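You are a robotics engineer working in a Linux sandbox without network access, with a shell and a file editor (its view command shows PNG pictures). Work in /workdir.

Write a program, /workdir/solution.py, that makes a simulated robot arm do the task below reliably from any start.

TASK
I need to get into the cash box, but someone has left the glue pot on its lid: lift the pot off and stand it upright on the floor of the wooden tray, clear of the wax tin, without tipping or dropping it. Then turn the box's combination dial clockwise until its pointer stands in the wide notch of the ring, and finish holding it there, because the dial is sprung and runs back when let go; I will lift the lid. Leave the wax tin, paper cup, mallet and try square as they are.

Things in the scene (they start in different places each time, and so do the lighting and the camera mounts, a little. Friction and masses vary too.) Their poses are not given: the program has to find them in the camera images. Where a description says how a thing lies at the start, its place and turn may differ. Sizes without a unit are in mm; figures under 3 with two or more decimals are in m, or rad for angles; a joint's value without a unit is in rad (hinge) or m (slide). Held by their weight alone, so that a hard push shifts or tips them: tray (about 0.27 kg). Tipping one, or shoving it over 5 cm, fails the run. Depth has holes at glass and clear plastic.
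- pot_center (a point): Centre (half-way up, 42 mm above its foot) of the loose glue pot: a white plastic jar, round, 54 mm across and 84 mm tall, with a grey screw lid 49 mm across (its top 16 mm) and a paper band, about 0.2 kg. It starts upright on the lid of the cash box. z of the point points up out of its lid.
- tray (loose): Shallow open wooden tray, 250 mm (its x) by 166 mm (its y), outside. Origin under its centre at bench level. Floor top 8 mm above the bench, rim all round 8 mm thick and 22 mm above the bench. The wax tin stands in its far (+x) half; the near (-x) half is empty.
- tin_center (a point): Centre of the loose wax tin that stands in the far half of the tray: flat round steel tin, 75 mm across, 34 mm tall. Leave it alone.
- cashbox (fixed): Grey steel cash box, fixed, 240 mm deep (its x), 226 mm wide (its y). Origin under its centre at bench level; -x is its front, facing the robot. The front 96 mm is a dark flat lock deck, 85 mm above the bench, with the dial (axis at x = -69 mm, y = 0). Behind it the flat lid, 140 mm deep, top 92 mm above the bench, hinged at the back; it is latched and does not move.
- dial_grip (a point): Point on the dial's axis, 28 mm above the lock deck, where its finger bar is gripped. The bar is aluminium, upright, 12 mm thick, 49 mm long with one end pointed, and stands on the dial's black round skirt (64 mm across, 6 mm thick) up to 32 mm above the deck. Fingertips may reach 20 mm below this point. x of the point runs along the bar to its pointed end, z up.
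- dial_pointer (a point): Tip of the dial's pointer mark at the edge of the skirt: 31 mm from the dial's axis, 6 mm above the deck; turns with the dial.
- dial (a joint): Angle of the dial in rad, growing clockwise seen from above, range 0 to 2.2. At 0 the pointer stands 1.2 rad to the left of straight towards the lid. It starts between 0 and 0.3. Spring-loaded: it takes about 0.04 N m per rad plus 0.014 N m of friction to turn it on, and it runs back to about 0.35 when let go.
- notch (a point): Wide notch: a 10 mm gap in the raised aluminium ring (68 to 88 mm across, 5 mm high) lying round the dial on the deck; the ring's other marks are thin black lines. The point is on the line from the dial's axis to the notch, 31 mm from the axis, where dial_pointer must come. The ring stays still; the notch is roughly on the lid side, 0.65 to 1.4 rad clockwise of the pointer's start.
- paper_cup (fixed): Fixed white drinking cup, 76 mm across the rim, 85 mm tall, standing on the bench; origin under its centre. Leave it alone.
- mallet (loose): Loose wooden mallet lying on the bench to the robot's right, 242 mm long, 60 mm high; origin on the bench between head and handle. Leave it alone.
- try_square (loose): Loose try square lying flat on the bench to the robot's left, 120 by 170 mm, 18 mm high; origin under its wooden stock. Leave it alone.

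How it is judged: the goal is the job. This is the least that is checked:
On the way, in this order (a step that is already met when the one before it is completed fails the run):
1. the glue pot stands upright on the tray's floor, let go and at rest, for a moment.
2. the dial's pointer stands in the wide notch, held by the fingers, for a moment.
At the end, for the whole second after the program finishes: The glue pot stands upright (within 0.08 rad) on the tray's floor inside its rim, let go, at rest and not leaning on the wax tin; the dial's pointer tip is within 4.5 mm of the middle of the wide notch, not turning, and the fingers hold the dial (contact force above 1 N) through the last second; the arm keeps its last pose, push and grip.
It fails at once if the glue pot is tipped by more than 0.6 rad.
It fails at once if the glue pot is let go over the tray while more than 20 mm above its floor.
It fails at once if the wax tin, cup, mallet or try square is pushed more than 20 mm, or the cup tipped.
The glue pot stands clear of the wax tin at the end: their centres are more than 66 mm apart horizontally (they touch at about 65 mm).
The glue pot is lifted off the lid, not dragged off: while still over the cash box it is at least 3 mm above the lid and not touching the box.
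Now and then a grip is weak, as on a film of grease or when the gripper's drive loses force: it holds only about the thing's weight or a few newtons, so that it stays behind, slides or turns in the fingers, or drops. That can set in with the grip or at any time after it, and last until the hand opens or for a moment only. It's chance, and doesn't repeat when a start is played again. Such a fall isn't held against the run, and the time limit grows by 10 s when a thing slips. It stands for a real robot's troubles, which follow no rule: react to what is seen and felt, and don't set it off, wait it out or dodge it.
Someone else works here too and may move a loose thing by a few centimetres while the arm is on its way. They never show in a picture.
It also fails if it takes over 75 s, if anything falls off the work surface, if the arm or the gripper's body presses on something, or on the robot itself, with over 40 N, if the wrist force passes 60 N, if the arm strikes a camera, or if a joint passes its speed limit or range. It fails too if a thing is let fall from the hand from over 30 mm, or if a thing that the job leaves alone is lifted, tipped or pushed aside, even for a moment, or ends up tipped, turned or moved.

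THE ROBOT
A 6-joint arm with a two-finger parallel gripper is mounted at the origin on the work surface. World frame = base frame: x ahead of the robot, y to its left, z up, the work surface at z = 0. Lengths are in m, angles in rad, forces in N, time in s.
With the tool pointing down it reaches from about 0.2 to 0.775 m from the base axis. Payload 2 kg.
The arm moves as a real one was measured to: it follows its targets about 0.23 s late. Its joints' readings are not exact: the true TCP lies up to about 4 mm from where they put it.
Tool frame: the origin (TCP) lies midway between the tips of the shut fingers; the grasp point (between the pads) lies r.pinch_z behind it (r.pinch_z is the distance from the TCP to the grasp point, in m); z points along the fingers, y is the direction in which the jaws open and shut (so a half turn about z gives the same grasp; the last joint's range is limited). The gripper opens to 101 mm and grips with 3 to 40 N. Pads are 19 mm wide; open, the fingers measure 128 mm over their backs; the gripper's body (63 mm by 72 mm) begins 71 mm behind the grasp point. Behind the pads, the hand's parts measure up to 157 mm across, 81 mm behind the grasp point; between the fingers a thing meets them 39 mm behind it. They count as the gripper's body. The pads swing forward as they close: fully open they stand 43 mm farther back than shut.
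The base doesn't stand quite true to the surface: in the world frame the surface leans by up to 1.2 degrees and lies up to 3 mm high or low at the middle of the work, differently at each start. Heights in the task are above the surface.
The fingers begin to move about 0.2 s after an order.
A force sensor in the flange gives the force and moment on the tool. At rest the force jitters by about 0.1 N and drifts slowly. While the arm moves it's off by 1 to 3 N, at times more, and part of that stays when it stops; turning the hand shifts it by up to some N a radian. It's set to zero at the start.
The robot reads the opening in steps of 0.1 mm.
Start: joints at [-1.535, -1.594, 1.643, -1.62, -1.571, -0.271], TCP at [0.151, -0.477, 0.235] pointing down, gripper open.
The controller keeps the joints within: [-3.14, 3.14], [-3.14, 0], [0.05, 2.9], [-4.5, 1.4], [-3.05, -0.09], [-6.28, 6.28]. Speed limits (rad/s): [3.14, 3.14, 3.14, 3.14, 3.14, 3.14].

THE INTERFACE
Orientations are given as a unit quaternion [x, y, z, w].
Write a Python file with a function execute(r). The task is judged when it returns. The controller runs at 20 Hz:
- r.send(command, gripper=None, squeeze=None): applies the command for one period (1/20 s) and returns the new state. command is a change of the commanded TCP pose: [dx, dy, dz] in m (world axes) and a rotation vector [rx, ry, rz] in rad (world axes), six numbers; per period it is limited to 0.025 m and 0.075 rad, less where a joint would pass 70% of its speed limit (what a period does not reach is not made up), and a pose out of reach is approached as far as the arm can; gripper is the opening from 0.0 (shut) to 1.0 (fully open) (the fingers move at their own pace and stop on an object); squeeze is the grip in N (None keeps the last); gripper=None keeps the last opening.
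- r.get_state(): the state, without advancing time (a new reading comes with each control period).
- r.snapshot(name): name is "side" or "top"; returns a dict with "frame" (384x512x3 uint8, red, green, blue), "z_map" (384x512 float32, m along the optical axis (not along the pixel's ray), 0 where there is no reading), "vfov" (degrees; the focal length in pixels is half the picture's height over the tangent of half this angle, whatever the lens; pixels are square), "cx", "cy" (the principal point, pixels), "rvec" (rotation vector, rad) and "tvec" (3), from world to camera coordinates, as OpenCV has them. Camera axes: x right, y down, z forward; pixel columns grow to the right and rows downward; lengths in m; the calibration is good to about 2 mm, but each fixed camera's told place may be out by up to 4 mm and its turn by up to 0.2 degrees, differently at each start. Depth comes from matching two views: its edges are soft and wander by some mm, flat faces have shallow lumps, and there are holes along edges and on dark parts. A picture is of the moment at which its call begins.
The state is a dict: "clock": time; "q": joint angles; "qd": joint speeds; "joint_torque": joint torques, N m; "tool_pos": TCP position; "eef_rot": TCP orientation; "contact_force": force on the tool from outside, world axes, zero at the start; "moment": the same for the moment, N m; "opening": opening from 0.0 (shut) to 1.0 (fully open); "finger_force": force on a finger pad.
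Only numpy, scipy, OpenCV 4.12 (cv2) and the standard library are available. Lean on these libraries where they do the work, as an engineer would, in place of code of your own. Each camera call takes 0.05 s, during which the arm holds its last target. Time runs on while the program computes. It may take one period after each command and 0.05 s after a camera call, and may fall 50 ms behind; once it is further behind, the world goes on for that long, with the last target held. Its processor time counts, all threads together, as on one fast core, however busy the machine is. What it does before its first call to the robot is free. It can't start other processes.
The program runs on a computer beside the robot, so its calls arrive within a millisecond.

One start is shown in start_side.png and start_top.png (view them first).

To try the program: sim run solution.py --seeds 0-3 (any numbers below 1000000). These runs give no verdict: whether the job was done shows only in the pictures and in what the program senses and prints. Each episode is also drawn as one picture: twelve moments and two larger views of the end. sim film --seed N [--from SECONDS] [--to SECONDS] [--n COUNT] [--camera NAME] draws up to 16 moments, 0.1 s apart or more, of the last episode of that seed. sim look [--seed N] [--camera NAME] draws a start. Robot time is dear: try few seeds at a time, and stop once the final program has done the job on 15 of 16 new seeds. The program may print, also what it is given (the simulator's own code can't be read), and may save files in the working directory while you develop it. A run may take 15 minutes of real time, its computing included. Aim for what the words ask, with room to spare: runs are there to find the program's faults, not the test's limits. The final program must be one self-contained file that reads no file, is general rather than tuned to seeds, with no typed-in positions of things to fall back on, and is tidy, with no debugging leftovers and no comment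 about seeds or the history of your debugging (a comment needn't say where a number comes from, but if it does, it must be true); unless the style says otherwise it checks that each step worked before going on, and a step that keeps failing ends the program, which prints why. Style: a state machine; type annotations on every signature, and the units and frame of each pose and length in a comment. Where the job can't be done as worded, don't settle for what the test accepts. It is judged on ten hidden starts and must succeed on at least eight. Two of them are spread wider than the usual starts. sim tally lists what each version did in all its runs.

View /workdir/start_side.png

View /workdir/start_top.png

```bash
cd /workdir; ls -la; sim --help; sim run --help; python3 -c "import matplotlib; print(1)"; nproc
```

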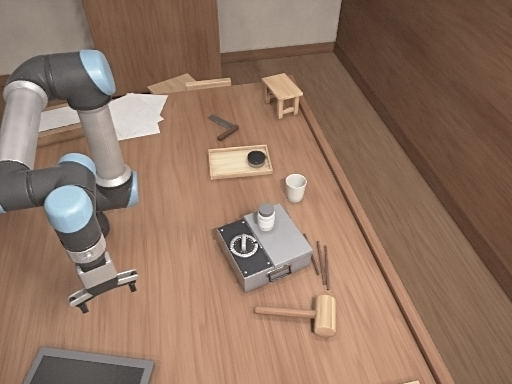

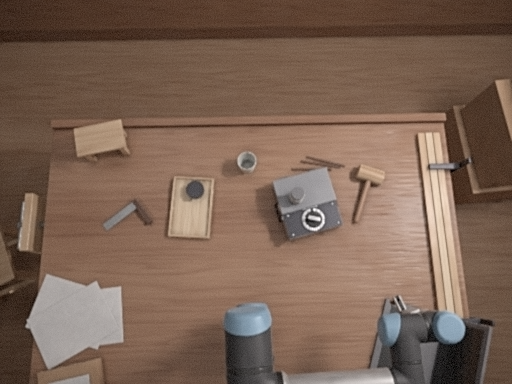

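```text
total 552
drwxr-xr-x  3 agent agent   4096 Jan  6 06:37 .
drwxr-xr-x 23 root  root    4096 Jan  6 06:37 ..
drwxr-xr-x  2 agent agent   4096 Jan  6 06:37 pics
-rw-r--r--  1 agent agent 260755 Jan  1  1970 start_side.png
-rw-r--r--  1 agent agent 288735 Jan  1  1970 start_top.png
usage: sim [-h] {run,look,film,tally} ...

positional arguments:
  {run,look,film,tally}

options:
  -h, --help            show this help message and exit
usage: sim run [-h] [--seeds SEEDS] [--film] program

positional arguments:
  program

options:
  -h, --help     show this help message and exit
  --seeds SEEDS
  --film
4
Traceback (most recent call last):
  File "<string>", line 1, in <module>
    import matplotlib; print(1)
    ^^^^^^^^^^^^^^^^^
ModuleNotFoundError: No module named 'matplotlib'
```

```bash
cd /workdir; sim look --help; sim film --help; mkdir -p data; cat > grab.py <<'E'
import numpy as np, time, os, pickle
def execute(r):
    s=r.get_state(); print(s, r.pinch_z, [a for a in dir(r) if not a.startswith('_')])
    d={'side':[r.snapshot('side') for i in range(4)],'top':[r.snapshot('top') for i in range(4)]}
    n=len(os.listdir('data'))
    pickle.dump(d,open(f'data/s{n}.pkl','wb'))
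    for k in d: print(k,{a:b for a,b in d[k][0].items() if a not in('frame','z_map')})
E
sim run grab.py --seeds 0; ls data pics
```

```text
usage: sim look [-h] [--seed SEED] [--camera CAMERA]

options:
  -h, --help       show this help message and exit
  --seed SEED
  --camera CAMERA
usage: sim film [-h] [--seed SEED] [--from START] [--to STOP] [--n N]
                [--camera CAMERA]

options:
  -h, --help       show this help message and exit
  --seed SEED
  --from START
  --to STOP
  --n N
  --camera CAMERA
seed 0: ran (1.7 s)
  peaks (forces smoothed over 0.04 s; joint_speed as a share of its limit): {'wrist_N': 0.02, 'joint_speed': 0.0}
  printed:
    {'clock': 0.0, 'q': array([-1.535304, -1.5939  ,  1.6434  , -1.6203  , -1.5708  , -0.271308]), 'qd': array([ 9.25663450e-04, -6.65204217e-04, -1.54951657e-03, -7.90672491e-04,
           -1.80144611e-03, -9.19170041e-06]), 'joint_torque': array([-1.31593434e-01, -2.06689024e+01, -2.25260525e+01, -2.46224077e+00,
           -8.63852763e-03,  1.90931525e-02]), 'tool_pos': array([ 0.15100755, -0.47664459,  0.23499387]), 'eef_rot': array([ 8.06848785e-01, -5.90758020e-01, -3.05538615e-07,  2.57931464e-06]), 'contact_force': array([0., 0., 0.]), 'moment': array([-5.97932999e-05, -8.41310832e-04,  5.08917672e-04]), 'finger_force': 0.0, 'opening': 1.0003174603174603} 0.015 ['Unreachable', 'get_state', 'pinch_z', 'send', 'snapshot']
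    side {'vfov': 49.22646993727595, 'cx': 251.29115115496734, 'cy': 193.55714862141284, 'rvec': array([ 2.31432654, -0.21777353,  0.10071429]), 'tvec': array([-0.60188912,  0.13905018,  1.48059326])}
    top {'vfov': 51.10145529129221, 'cx': 255.60749535239228, 'cy': 194.88456658555333, 'rvec': array([ 2.07994283, -2.12210049,  0.2186178 ]), 'tvec': array([-0.01001235,  0.61457627,  1.54005757])}
1 run
data:
s0.pkl

pics:
```

```bash
cd /workdir; sim run grab.py --seeds 1-15 | grep -E "seed|vfov"; ls data pics; cat > v1.py <<'E'
import pickle,numpy as np,cv2,sys
def cloud(s,z=None):
    z=s['z_map'] if z is None else z
    f=192/np.tan(np.radians(s['vfov'])/2); v,u=np.mgrid[:384,:512]
    P=np.stack([(u-s['cx'])/f*z,(v-s['cy'])/f*z,z],-1)
    R=cv2.Rodrigues(np.array(s['rvec']))[0]
    return (P-s['tvec'])@R
if __name__=='__main__':
  d=pickle.load(open(f'data/s{sys.argv[1]}.pkl','rb'))
  rows=[]
  for k,(x0,y0) in (('top',(150,130)),('side',(180,135))):
    s=d[k][0];W=cloud(s); R=cv2.Rodrigues(np.array(s['rvec']))[0];print(k,-R.T@s['tvec'])
    h=cv2.applyColorMap(np.clip((W[...,2]+.02)/.22*255,0,255).astype('u1'),cv2.COLORMAP_TURBO);h[s['z_map']==0]=0
    a=s['frame'][...,::-1]
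    rows.append(np.hstack([cv2.resize(i[y0:y0+160,x0:x0+220],None,fx=4,fy=4,interpolation=cv2.INTER_NEAREST) for i in (a,h)]))
    z=np.array([q['z_map'] for q in d[k]]);fr=np.array([q['frame'] for q in d[k]]).astype(float)
    print(np.median(z.std(0)),fr.std(0).mean())
  cv2.imwrite('o.png',np.vstack(rows))
E
python3 v1.py 0
```

View /workdir/o.png

```text
seed 1: ran (1.7 s)
    side {'vfov': 49.22646993727595, 'cx': 251.29115115496734, 'cy': 193.55714862141284, 'rvec': array([ 2.33180929, -0.26873577,  0.06329336]), 'tvec': array([-0.5911489 ,  0.17245287,  1.48692997])}
    top {'vfov': 51.10145529129221, 'cx': 255.60749535239228, 'cy': 194.88456658555333, 'rvec': array([ 2.07334947, -2.14733357,  0.21649017]), 'tvec': array([0.01399493, 0.61413205, 1.56888667])}
seed 2: ran (1.7 s)
    side {'vfov': 49.22646993727595, 'cx': 251.29115115496734, 'cy': 193.55714862141284, 'rvec': array([ 2.33673395, -0.23519091,  0.11278691]), 'tvec': array([-0.61167062,  0.13706136,  1.48630539])}
    top {'vfov': 51.10145529129221, 'cx': 255.60749535239228, 'cy': 194.88456658555333, 'rvec': array([ 2.02581043, -2.17395581,  0.23386999]), 'tvec': array([0.02201347, 0.61704257, 1.55938703])}
seed 3: ran (1.7 s)
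    side {'vfov': 49.22646993727595, 'cx': 251.29115115496734, 'cy': 193.55714862141284, 'rvec': array([ 2.32409043, -0.22083074,  0.13034318]), 'tvec': array([-0.58859346,  0.13176759,  1.45209564])}
    top {'vfov': 51.10145529129221, 'cx': 255.60749535239228, 'cy': 194.88456658555333, 'rvec': array([ 2.12398437, -2.07758029,  0.21936955]), 'tvec': array([-0.00866913,  0.59304184,  1.56014382])}
seed 4: ran (1.7 s)
    side {'vfov': 49.22646993727595, 'cx': 251.29115115496734, 'cy': 193.55714862141284, 'rvec': array([ 2.34170329, -0.18634097,  0.06406651]), 'tvec': array([-0.57753753,  0.1321537 ,  1.5305002 ])}
    top {'vfov': 51.10145529129221, 'cx': 255.60749535239228, 'cy': 194.88456658555333, 'rvec': array([ 2.17952199, -2.0359702 ,  0.22524111]), 'tvec': array([-0.04533735,  0.6149978 ,  1.57292762])}
seed 5: ran (1.7 s)
    side {'vfov': 49.22646993727595, 'cx': 251.29115115496734, 'cy': 193.55714862141284, 'rvec': array([ 2.30221669, -0.26672636,  0.08511572]), 'tvec': array([-0.58421348,  0.17986957,  1.48227827])}
    top {'vfov': 51.10145529129221, 'cx': 255.60749535239228, 'cy': 194.88456658555333, 'rvec': array([ 2.01647411, -2.18567751,  0.21467663]), 'tvec': array([0.02913221, 0.60526752, 1.55352018])}
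seed 6: ran (1.7 s)
    side {'vfov': 49.22646993727595, 'cx': 251.29115115496734, 'cy': 193.55714862141284, 'rvec': array([ 2.32481295, -0.18425045,  0.08958218]), 'tvec': array([-0.59292916,  0.13747861,  1.50051324])}
    top {'vfov': 51.10145529129221, 'cx': 255.60749535239228, 'cy': 194.88456658555333, 'rvec': array([ 2.14190048, -2.09822686,  0.2041838 ]), 'tvec': array([-0.03718545,  0.62099454,  1.56539263])}
seed 7: ran (1.7 s)
    side {'vfov': 49.22646993727595, 'cx': 251.29115115496734, 'cy': 193.55714862141284, 'rvec': array([ 2.30995181, -0.25062865,  0.08737022]), 'tvec': array([-0.57260638,  0.1522547 ,  1.49929647])}
    top {'vfov': 51.10145529129221, 'cx': 255.60749535239228, 'cy': 194.88456658555333, 'rvec': array([ 2.17249007, -1.99842782,  0.22999981]), 'tvec': array([-0.04933938,  0.60781872,  1.53806651])}
seed 8: ran (1.7 s)
    side {'vfov': 49.22646993727595, 'cx': 251.29115115496734, 'cy': 193.55714862141284, 'rvec': array([ 2.33756847, -0.21730048,  0.07943033]), 'tvec': array([-0.59849911,  0.15578447,  1.51166   ])}
    top {'vfov': 51.10145529129221, 'cx': 255.60749535239228, 'cy': 194.88456658555333, 'rvec': array([ 2.05390037, -2.18816753,  0.22751095]), 'tvec': array([0.01124925, 0.6151911 , 1.56133397])}
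seed 9: ran (1.7 s)
    side {'vfov': 49.22646993727595, 'cx': 251.29115115496734, 'cy': 193.55714862141284, 'rvec': array([ 2.34721192, -0.20100905,  0.08846748]), 'tvec': array([-0.60585368,  0.14363017,  1.49206176])}
    top {'vfov': 51.10145529129221, 'cx': 255.60749535239228, 'cy': 194.88456658555333, 'rvec': array([ 2.07118309, -2.15391713,  0.23092004]), 'tvec': array([0.00919235, 0.62303082, 1.56795394])}
seed 10: ran (1.7 s)
    side {'vfov': 49.22646993727595, 'cx': 251.29115115496734, 'cy': 193.55714862141284, 'rvec': array([ 2.33988744, -0.19270952,  0.08592317]), 'tvec': array([-0.60622861,  0.14310169,  1.50517181])}
    top {'vfov': 51.10145529129221, 'cx': 255.60749535239228, 'cy': 194.88456658555333, 'rvec': array([ 2.15553845, -2.10297917,  0.18793218]), 'tvec': array([-0.04036286,  0.5956588 ,  1.59200377])}
seed 11: ran (1.7 s)
    side {'vfov': 49.22646993727595, 'cx': 251.29115115496734, 'cy': 193.55714862141284, 'rvec': array([ 2.34254194, -0.19126686,  0.08750882]), 'tvec': array([-0.5725944 ,  0.13925232,  1.51782584])}
    top {'vfov': 51.10145529129221, 'cx': 255.60749535239228, 'cy': 194.88456658555333, 'rvec': array([ 2.14614208, -2.0587678 ,  0.23882348]), 'tvec': array([-0.02472575,  0.60814421,  1.56435702])}
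seed 12: ran (1.7 s)
    side {'vfov': 49.22646993727595, 'cx': 251.29115115496734, 'cy': 193.55714862141284, 'rvec': array([ 2.33626917, -0.26084928,  0.10923413]), 'tvec': array([-0.58865237,  0.17453812,  1.48143161])}
    top {'vfov': 51.10145529129221, 'cx': 255.60749535239228, 'cy': 194.88456658555333, 'rvec': array([ 2.04998896, -2.16379055,  0.25496897]), 'tvec': array([0.01465251, 0.61119189, 1.54838874])}
seed 13: ran (1.7 s)
    side {'vfov': 49.22646993727595, 'cx': 251.29115115496734, 'cy': 193.55714862141284, 'rvec': array([ 2.32088031, -0.2382242 ,  0.08753061]), 'tvec': array([-0.59190753,  0.16999407,  1.49836906])}
    top {'vfov': 51.10145529129221, 'cx': 255.60749535239228, 'cy': 194.88456658555333, 'rvec': array([ 2.10770028, -2.13045158,  0.19308829]), 'tvec': array([-0.00396401,  0.61024834,  1.57865805])}
seed 14: ran (1.7 s)
    side {'vfov': 49.22646993727595, 'cx': 251.29115115496734, 'cy': 193.55714862141284, 'rvec': array([ 2.33220879, -0.23103342,  0.11176391]), 'tvec': array([-0.59792527,  0.14722368,  1.48839051])}
    top {'vfov': 51.10145529129221, 'cx': 255.60749535239228, 'cy': 194.88456658555333, 'rvec': array([ 2.14538154, -2.0966429 ,  0.23273021]), 'tvec': array([-0.03227955,  0.5928054 ,  1.56189714])}
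seed 15: ran (1.7 s)
    side {'vfov': 49.22646993727595, 'cx': 251.29115115496734, 'cy': 193.55714862141284, 'rvec': array([ 2.31516622, -0.22647771,  0.11076857]), 'tvec': array([-0.60609639,  0.15549353,  1.48542927])}
    top {'vfov': 51.10145529129221, 'cx': 255.60749535239228, 'cy': 194.88456658555333, 'rvec': array([ 2.13140905, -2.0685408 ,  0.20914906]), 'tvec': array([-0.01437555,  0.59721301,  1.56516757])}
data:
s0.pkl
s1.pkl
s10.pkl
s11.pkl
s12.pkl
s13.pkl
s14.pkl
s15.pkl
s2.pkl
s3.pkl
s4.pkl
s5.pkl
s6.pkl
s7.pkl
s8.pkl
s9.pkl

pics:
top [ 0.26588865 -0.03655411  1.63632166]
0.004704251 2.394977754295027
side [ 0.40023479 -1.08156756  1.11525136]
0.0046756845 1.1823760401557437
```

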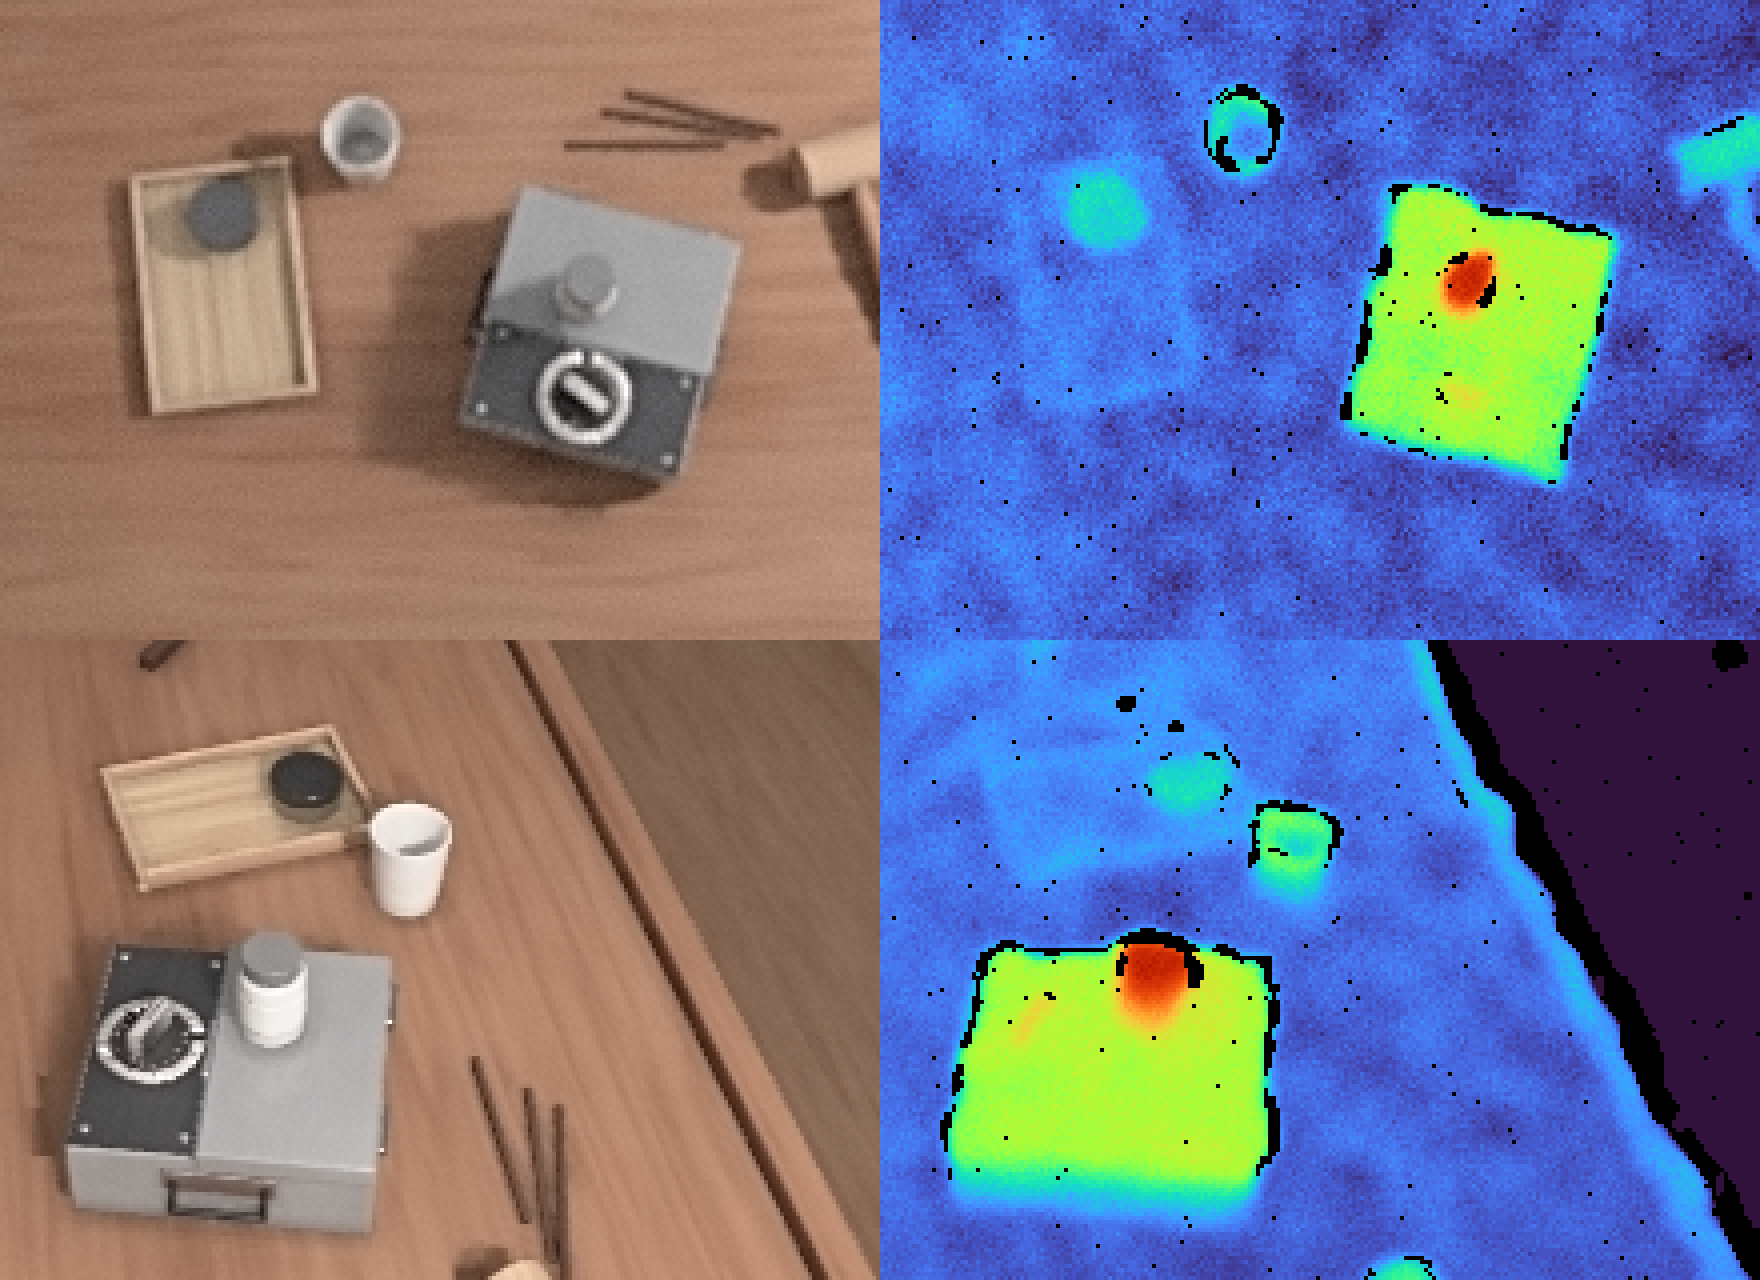

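```bash
cd /workdir; cat > v2.py <<'E'
import pickle,numpy as np,cv2
for k,(x0,y0) in (('top',(130,120)),('side',(160,120))):
  t=[]
  for i in range(16):
    d=pickle.load(open(f'data/s{i}.pkl','rb'))
    a=np.mean([s['frame'] for s in d[k]],0).astype('u1')[...,::-1]
    t.append(cv2.resize(a[y0:y0+(170 if k=='top' else 210),x0:x0+250],None,fx=2,fy=2,interpolation=cv2.INTER_CUBIC))
  cv2.imwrite(f'o_{k}.png',np.vstack([np.hstack(t[i:i+4]) for i in range(0,16,4)]))
E
python3 v2.py
```

View /workdir/o_top.png

View /workdir/o_side.png

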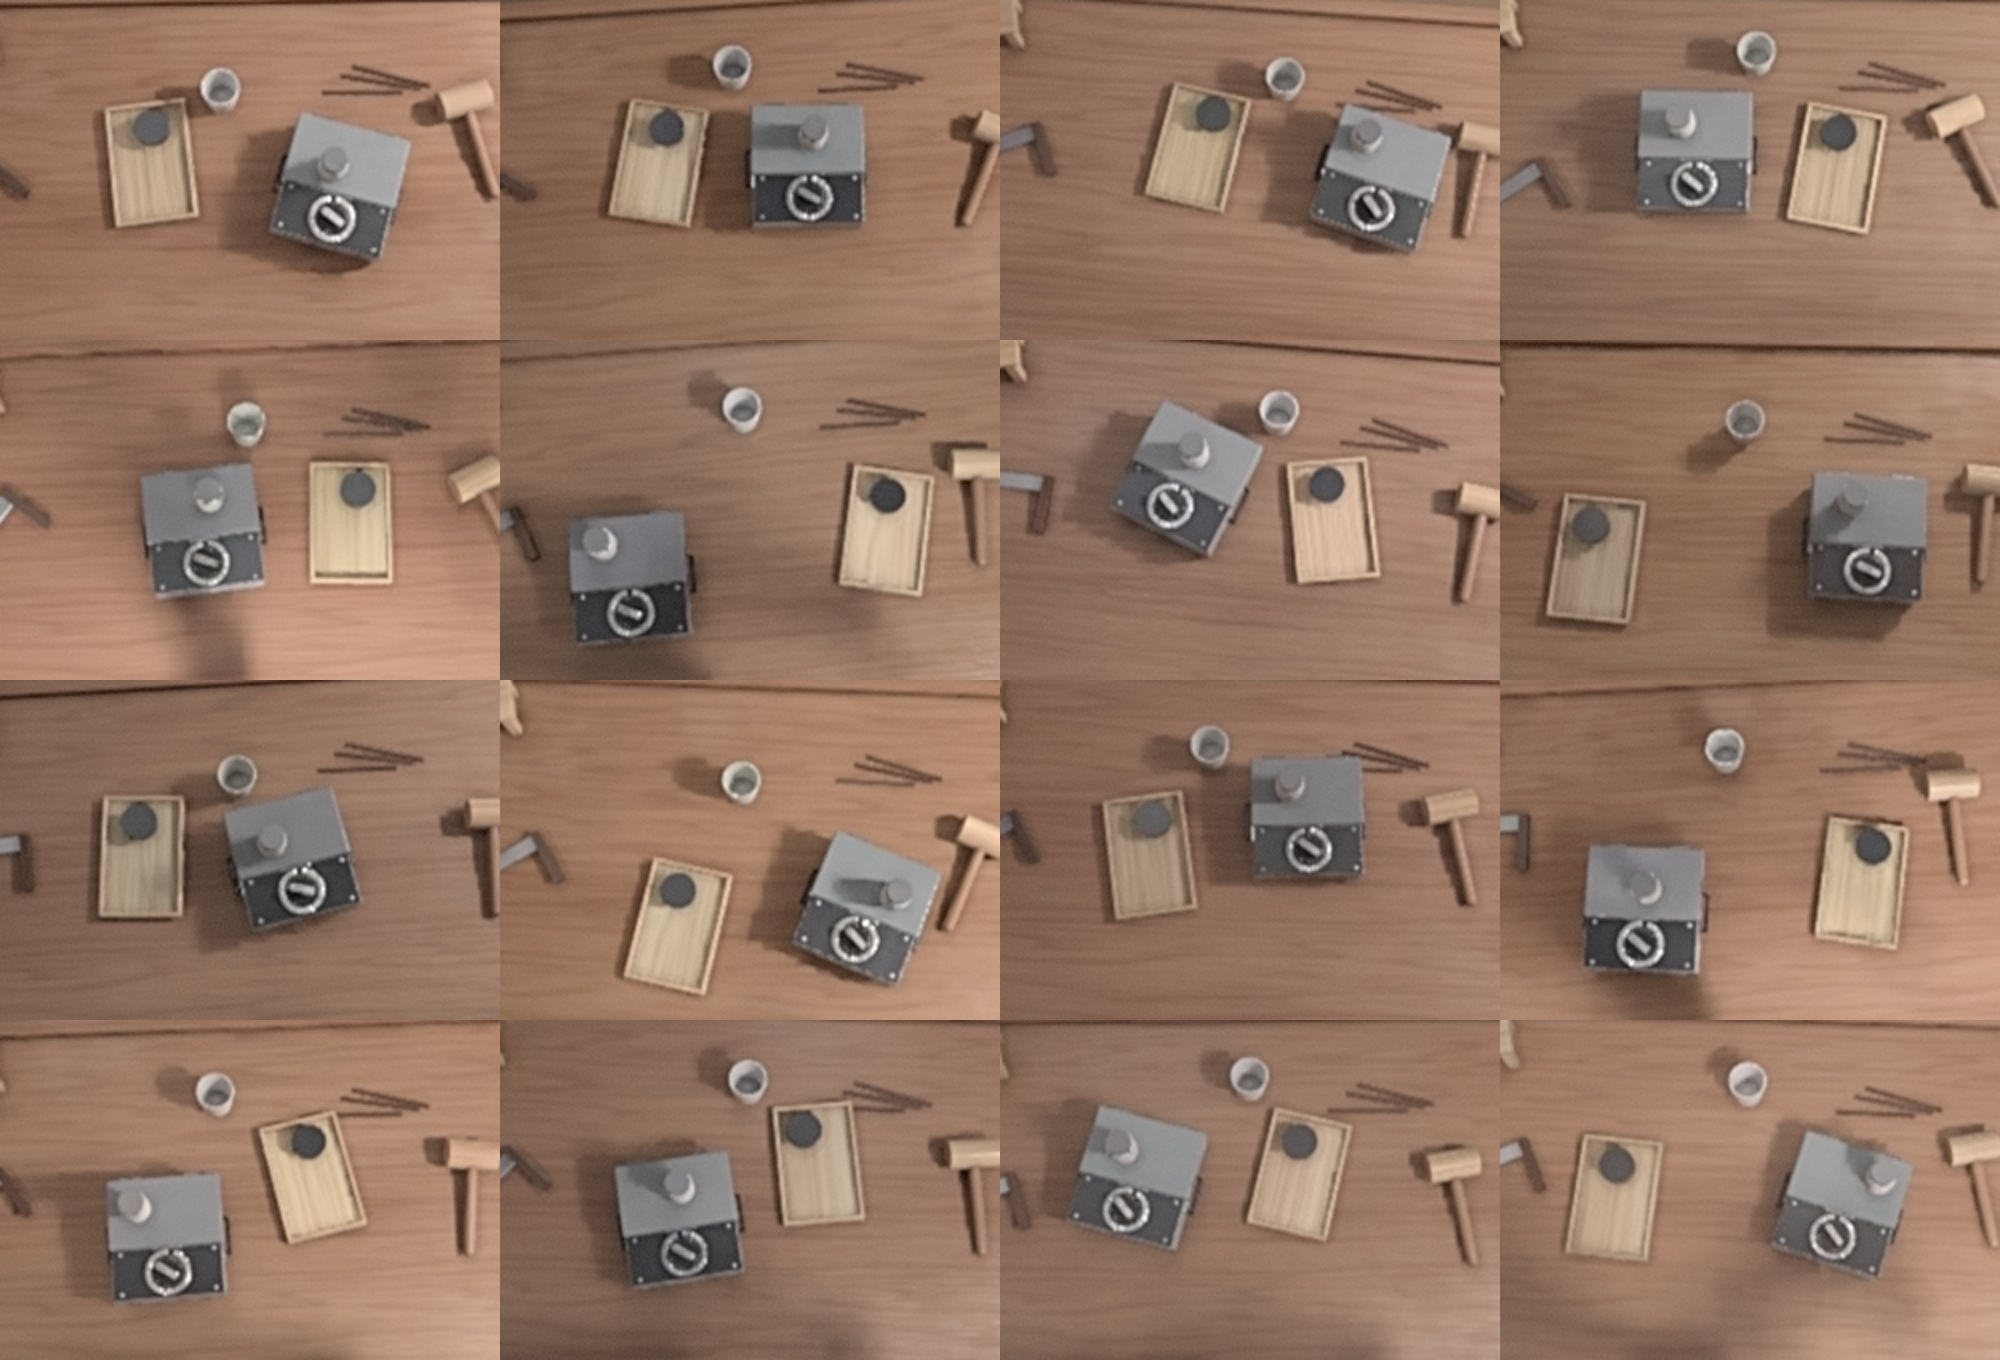

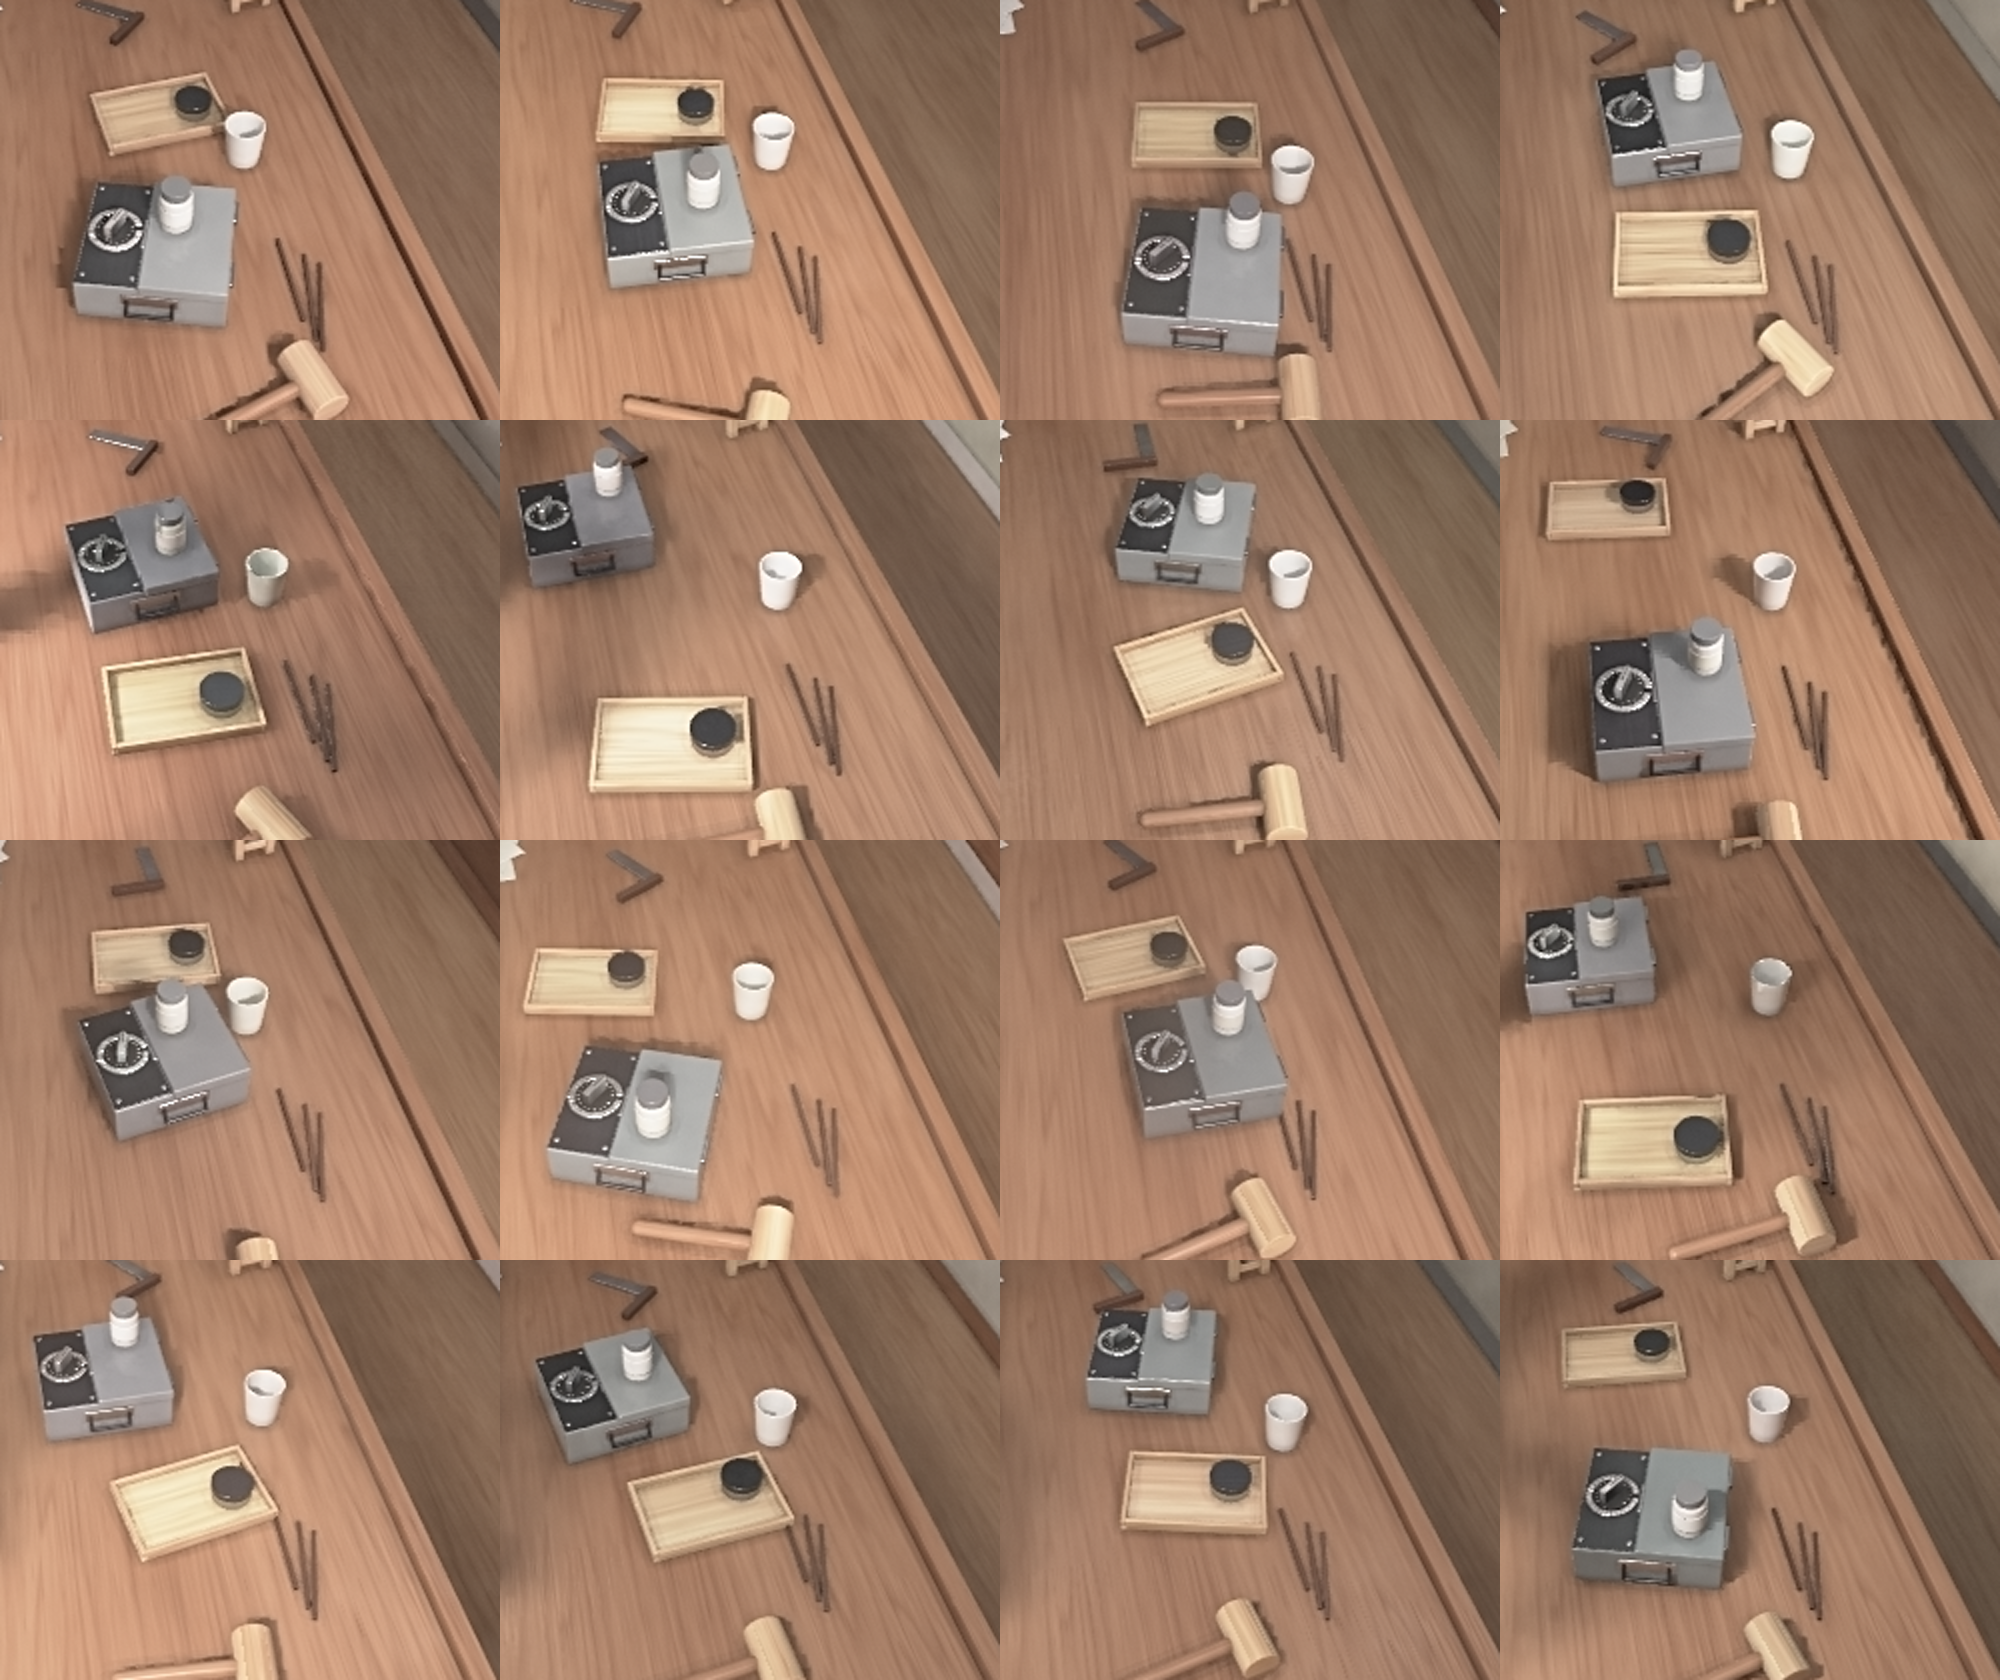

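```bash
cd /workdir; cat > v3.py <<'E'
import pickle,numpy as np,cv2
from v1 import cloud
ims=[]
for i in range(16):
  d=pickle.load(open(f'data/s{i}.pkl','rb')); o=f'{i:2d}'
  for k in ('top','side'):
    z=np.array([q['z_map'] for q in d[k]]); n=(z>0).sum(0); zz=z.sum(0)/np.maximum(n,1)
    W=cloud(d[k][0],zz); m=(n>2)&(W[...,0]>.25)&(W[...,0]<.85)&(abs(W[...,1])<.5)&(abs(W[...,2])<.03)
    P=W[m];A=np.c_[P[:,0]-.55,P[:,1],np.ones(len(P))];g=np.ones(len(P),bool)
    for _ in range(8):
      c=np.linalg.lstsq(A[g],P[g,2],rcond=None)[0];e=P[:,2]-A@c;g=abs(e)<.007
    H=W[...,2]-(c[0]*(W[...,0]-.55)+c[1]*W[...,1]+c[2])
    mm=(n>2)&(W[...,0]>.3)&(W[...,0]<.85)&(abs(W[...,1])<.4)&(H>.08)&(H<.105)
    o+=f' {k} {np.round(c*1000,1)} sd {e[g].std()*1000:.1f} box {np.median(H[mm])*1000:.1f}'
    if i<4:
      h=cv2.applyColorMap(np.clip((H+.02)/.04*255,0,255).astype('u1'),cv2.COLORMAP_TURBO);ims.append(h)
  print(o)
cv2.imwrite('o.png',np.vstack([np.hstack(ims[0::2]),np.hstack(ims[1::2])]))
E
python3 v3.py
```

View /workdir/o.png

```text
 0 top [ 2.5 12.9  4.6] sd 3.4 box 88.5 side [-1.7 14.8  8.7] sd 3.1 box 89.3
 1 top [ 7.4 16.2  1.6] sd 3.4 box 88.9 side [ 7.4 14.9  2.1] sd 3.0 box 89.0
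 2 top [-12.   -3.3   1.8] sd 3.3 box 89.2 side [-12.3  -1.4   8.1] sd 3.2 box 89.9
 3 top [21.   2.7 10.3] sd 3.3 box 86.6 side [ 20.2   3.7 -10.8] sd 3.0 box 88.9
 4 top [-19.8   4.7  -0.5] sd 3.3 box 88.2 side [-18.5  -0.7  -7.5] sd 3.1 box 89.1
 5 top [-0.3 17.6 -3.6] sd 3.4 box 90.3 side [ 0.3 18.5  1.9] sd 3.2 box 89.2
 6 top [13.6 15.5 -6. ] sd 3.4 box 89.9 side [10.7 16.8 -0.3] sd 3.0 box 89.0
 7 top [-12.9  -0.1  -3.6] sd 3.3 box 89.5 side [-10.5   6.6   1.9] sd 3.0 box 89.1
 8 top [-6.6 -0.6  1.2] sd 3.4 box 89.6 side [-9.1 -2.9  2.9] sd 3.0 box 88.1
 9 top [ 3.9 -7.6  4.7] sd 3.4 box 88.2 side [ 6.7 -3.7  4.9] sd 3.2 box 89.3
10 top [-13.5   9.9   0.9] sd 3.3 box 88.8 side [-14.4  11.8   3.1] sd 3.1 box 90.0
11 top [15.7 -8.9 -3.6] sd 3.4 box 89.5 side [ 12.9 -12.2   6.8] sd 3.1 box 91.3
12 top [-10.3  -8.9  -2.1] sd 3.3 box 90.4 side [-15.9  -1.5   0.5] sd 3.0 box 88.1
13 top [10.6 -8.  -0. ] sd 3.3 box 90.6 side [11.1 -9.2 -2.6] sd 3.1 box 88.6
14 top [-10.4   5.2   8.7] sd 3.3 box 88.7 side [-13.2   6.3   4. ] sd 3.1 box 89.7
15 top [ 2.8 16.  -0.9] sd 3.3 box 88.5 side [ 4.2 15.1 -4.8] sd 3.0 box 88.8
```

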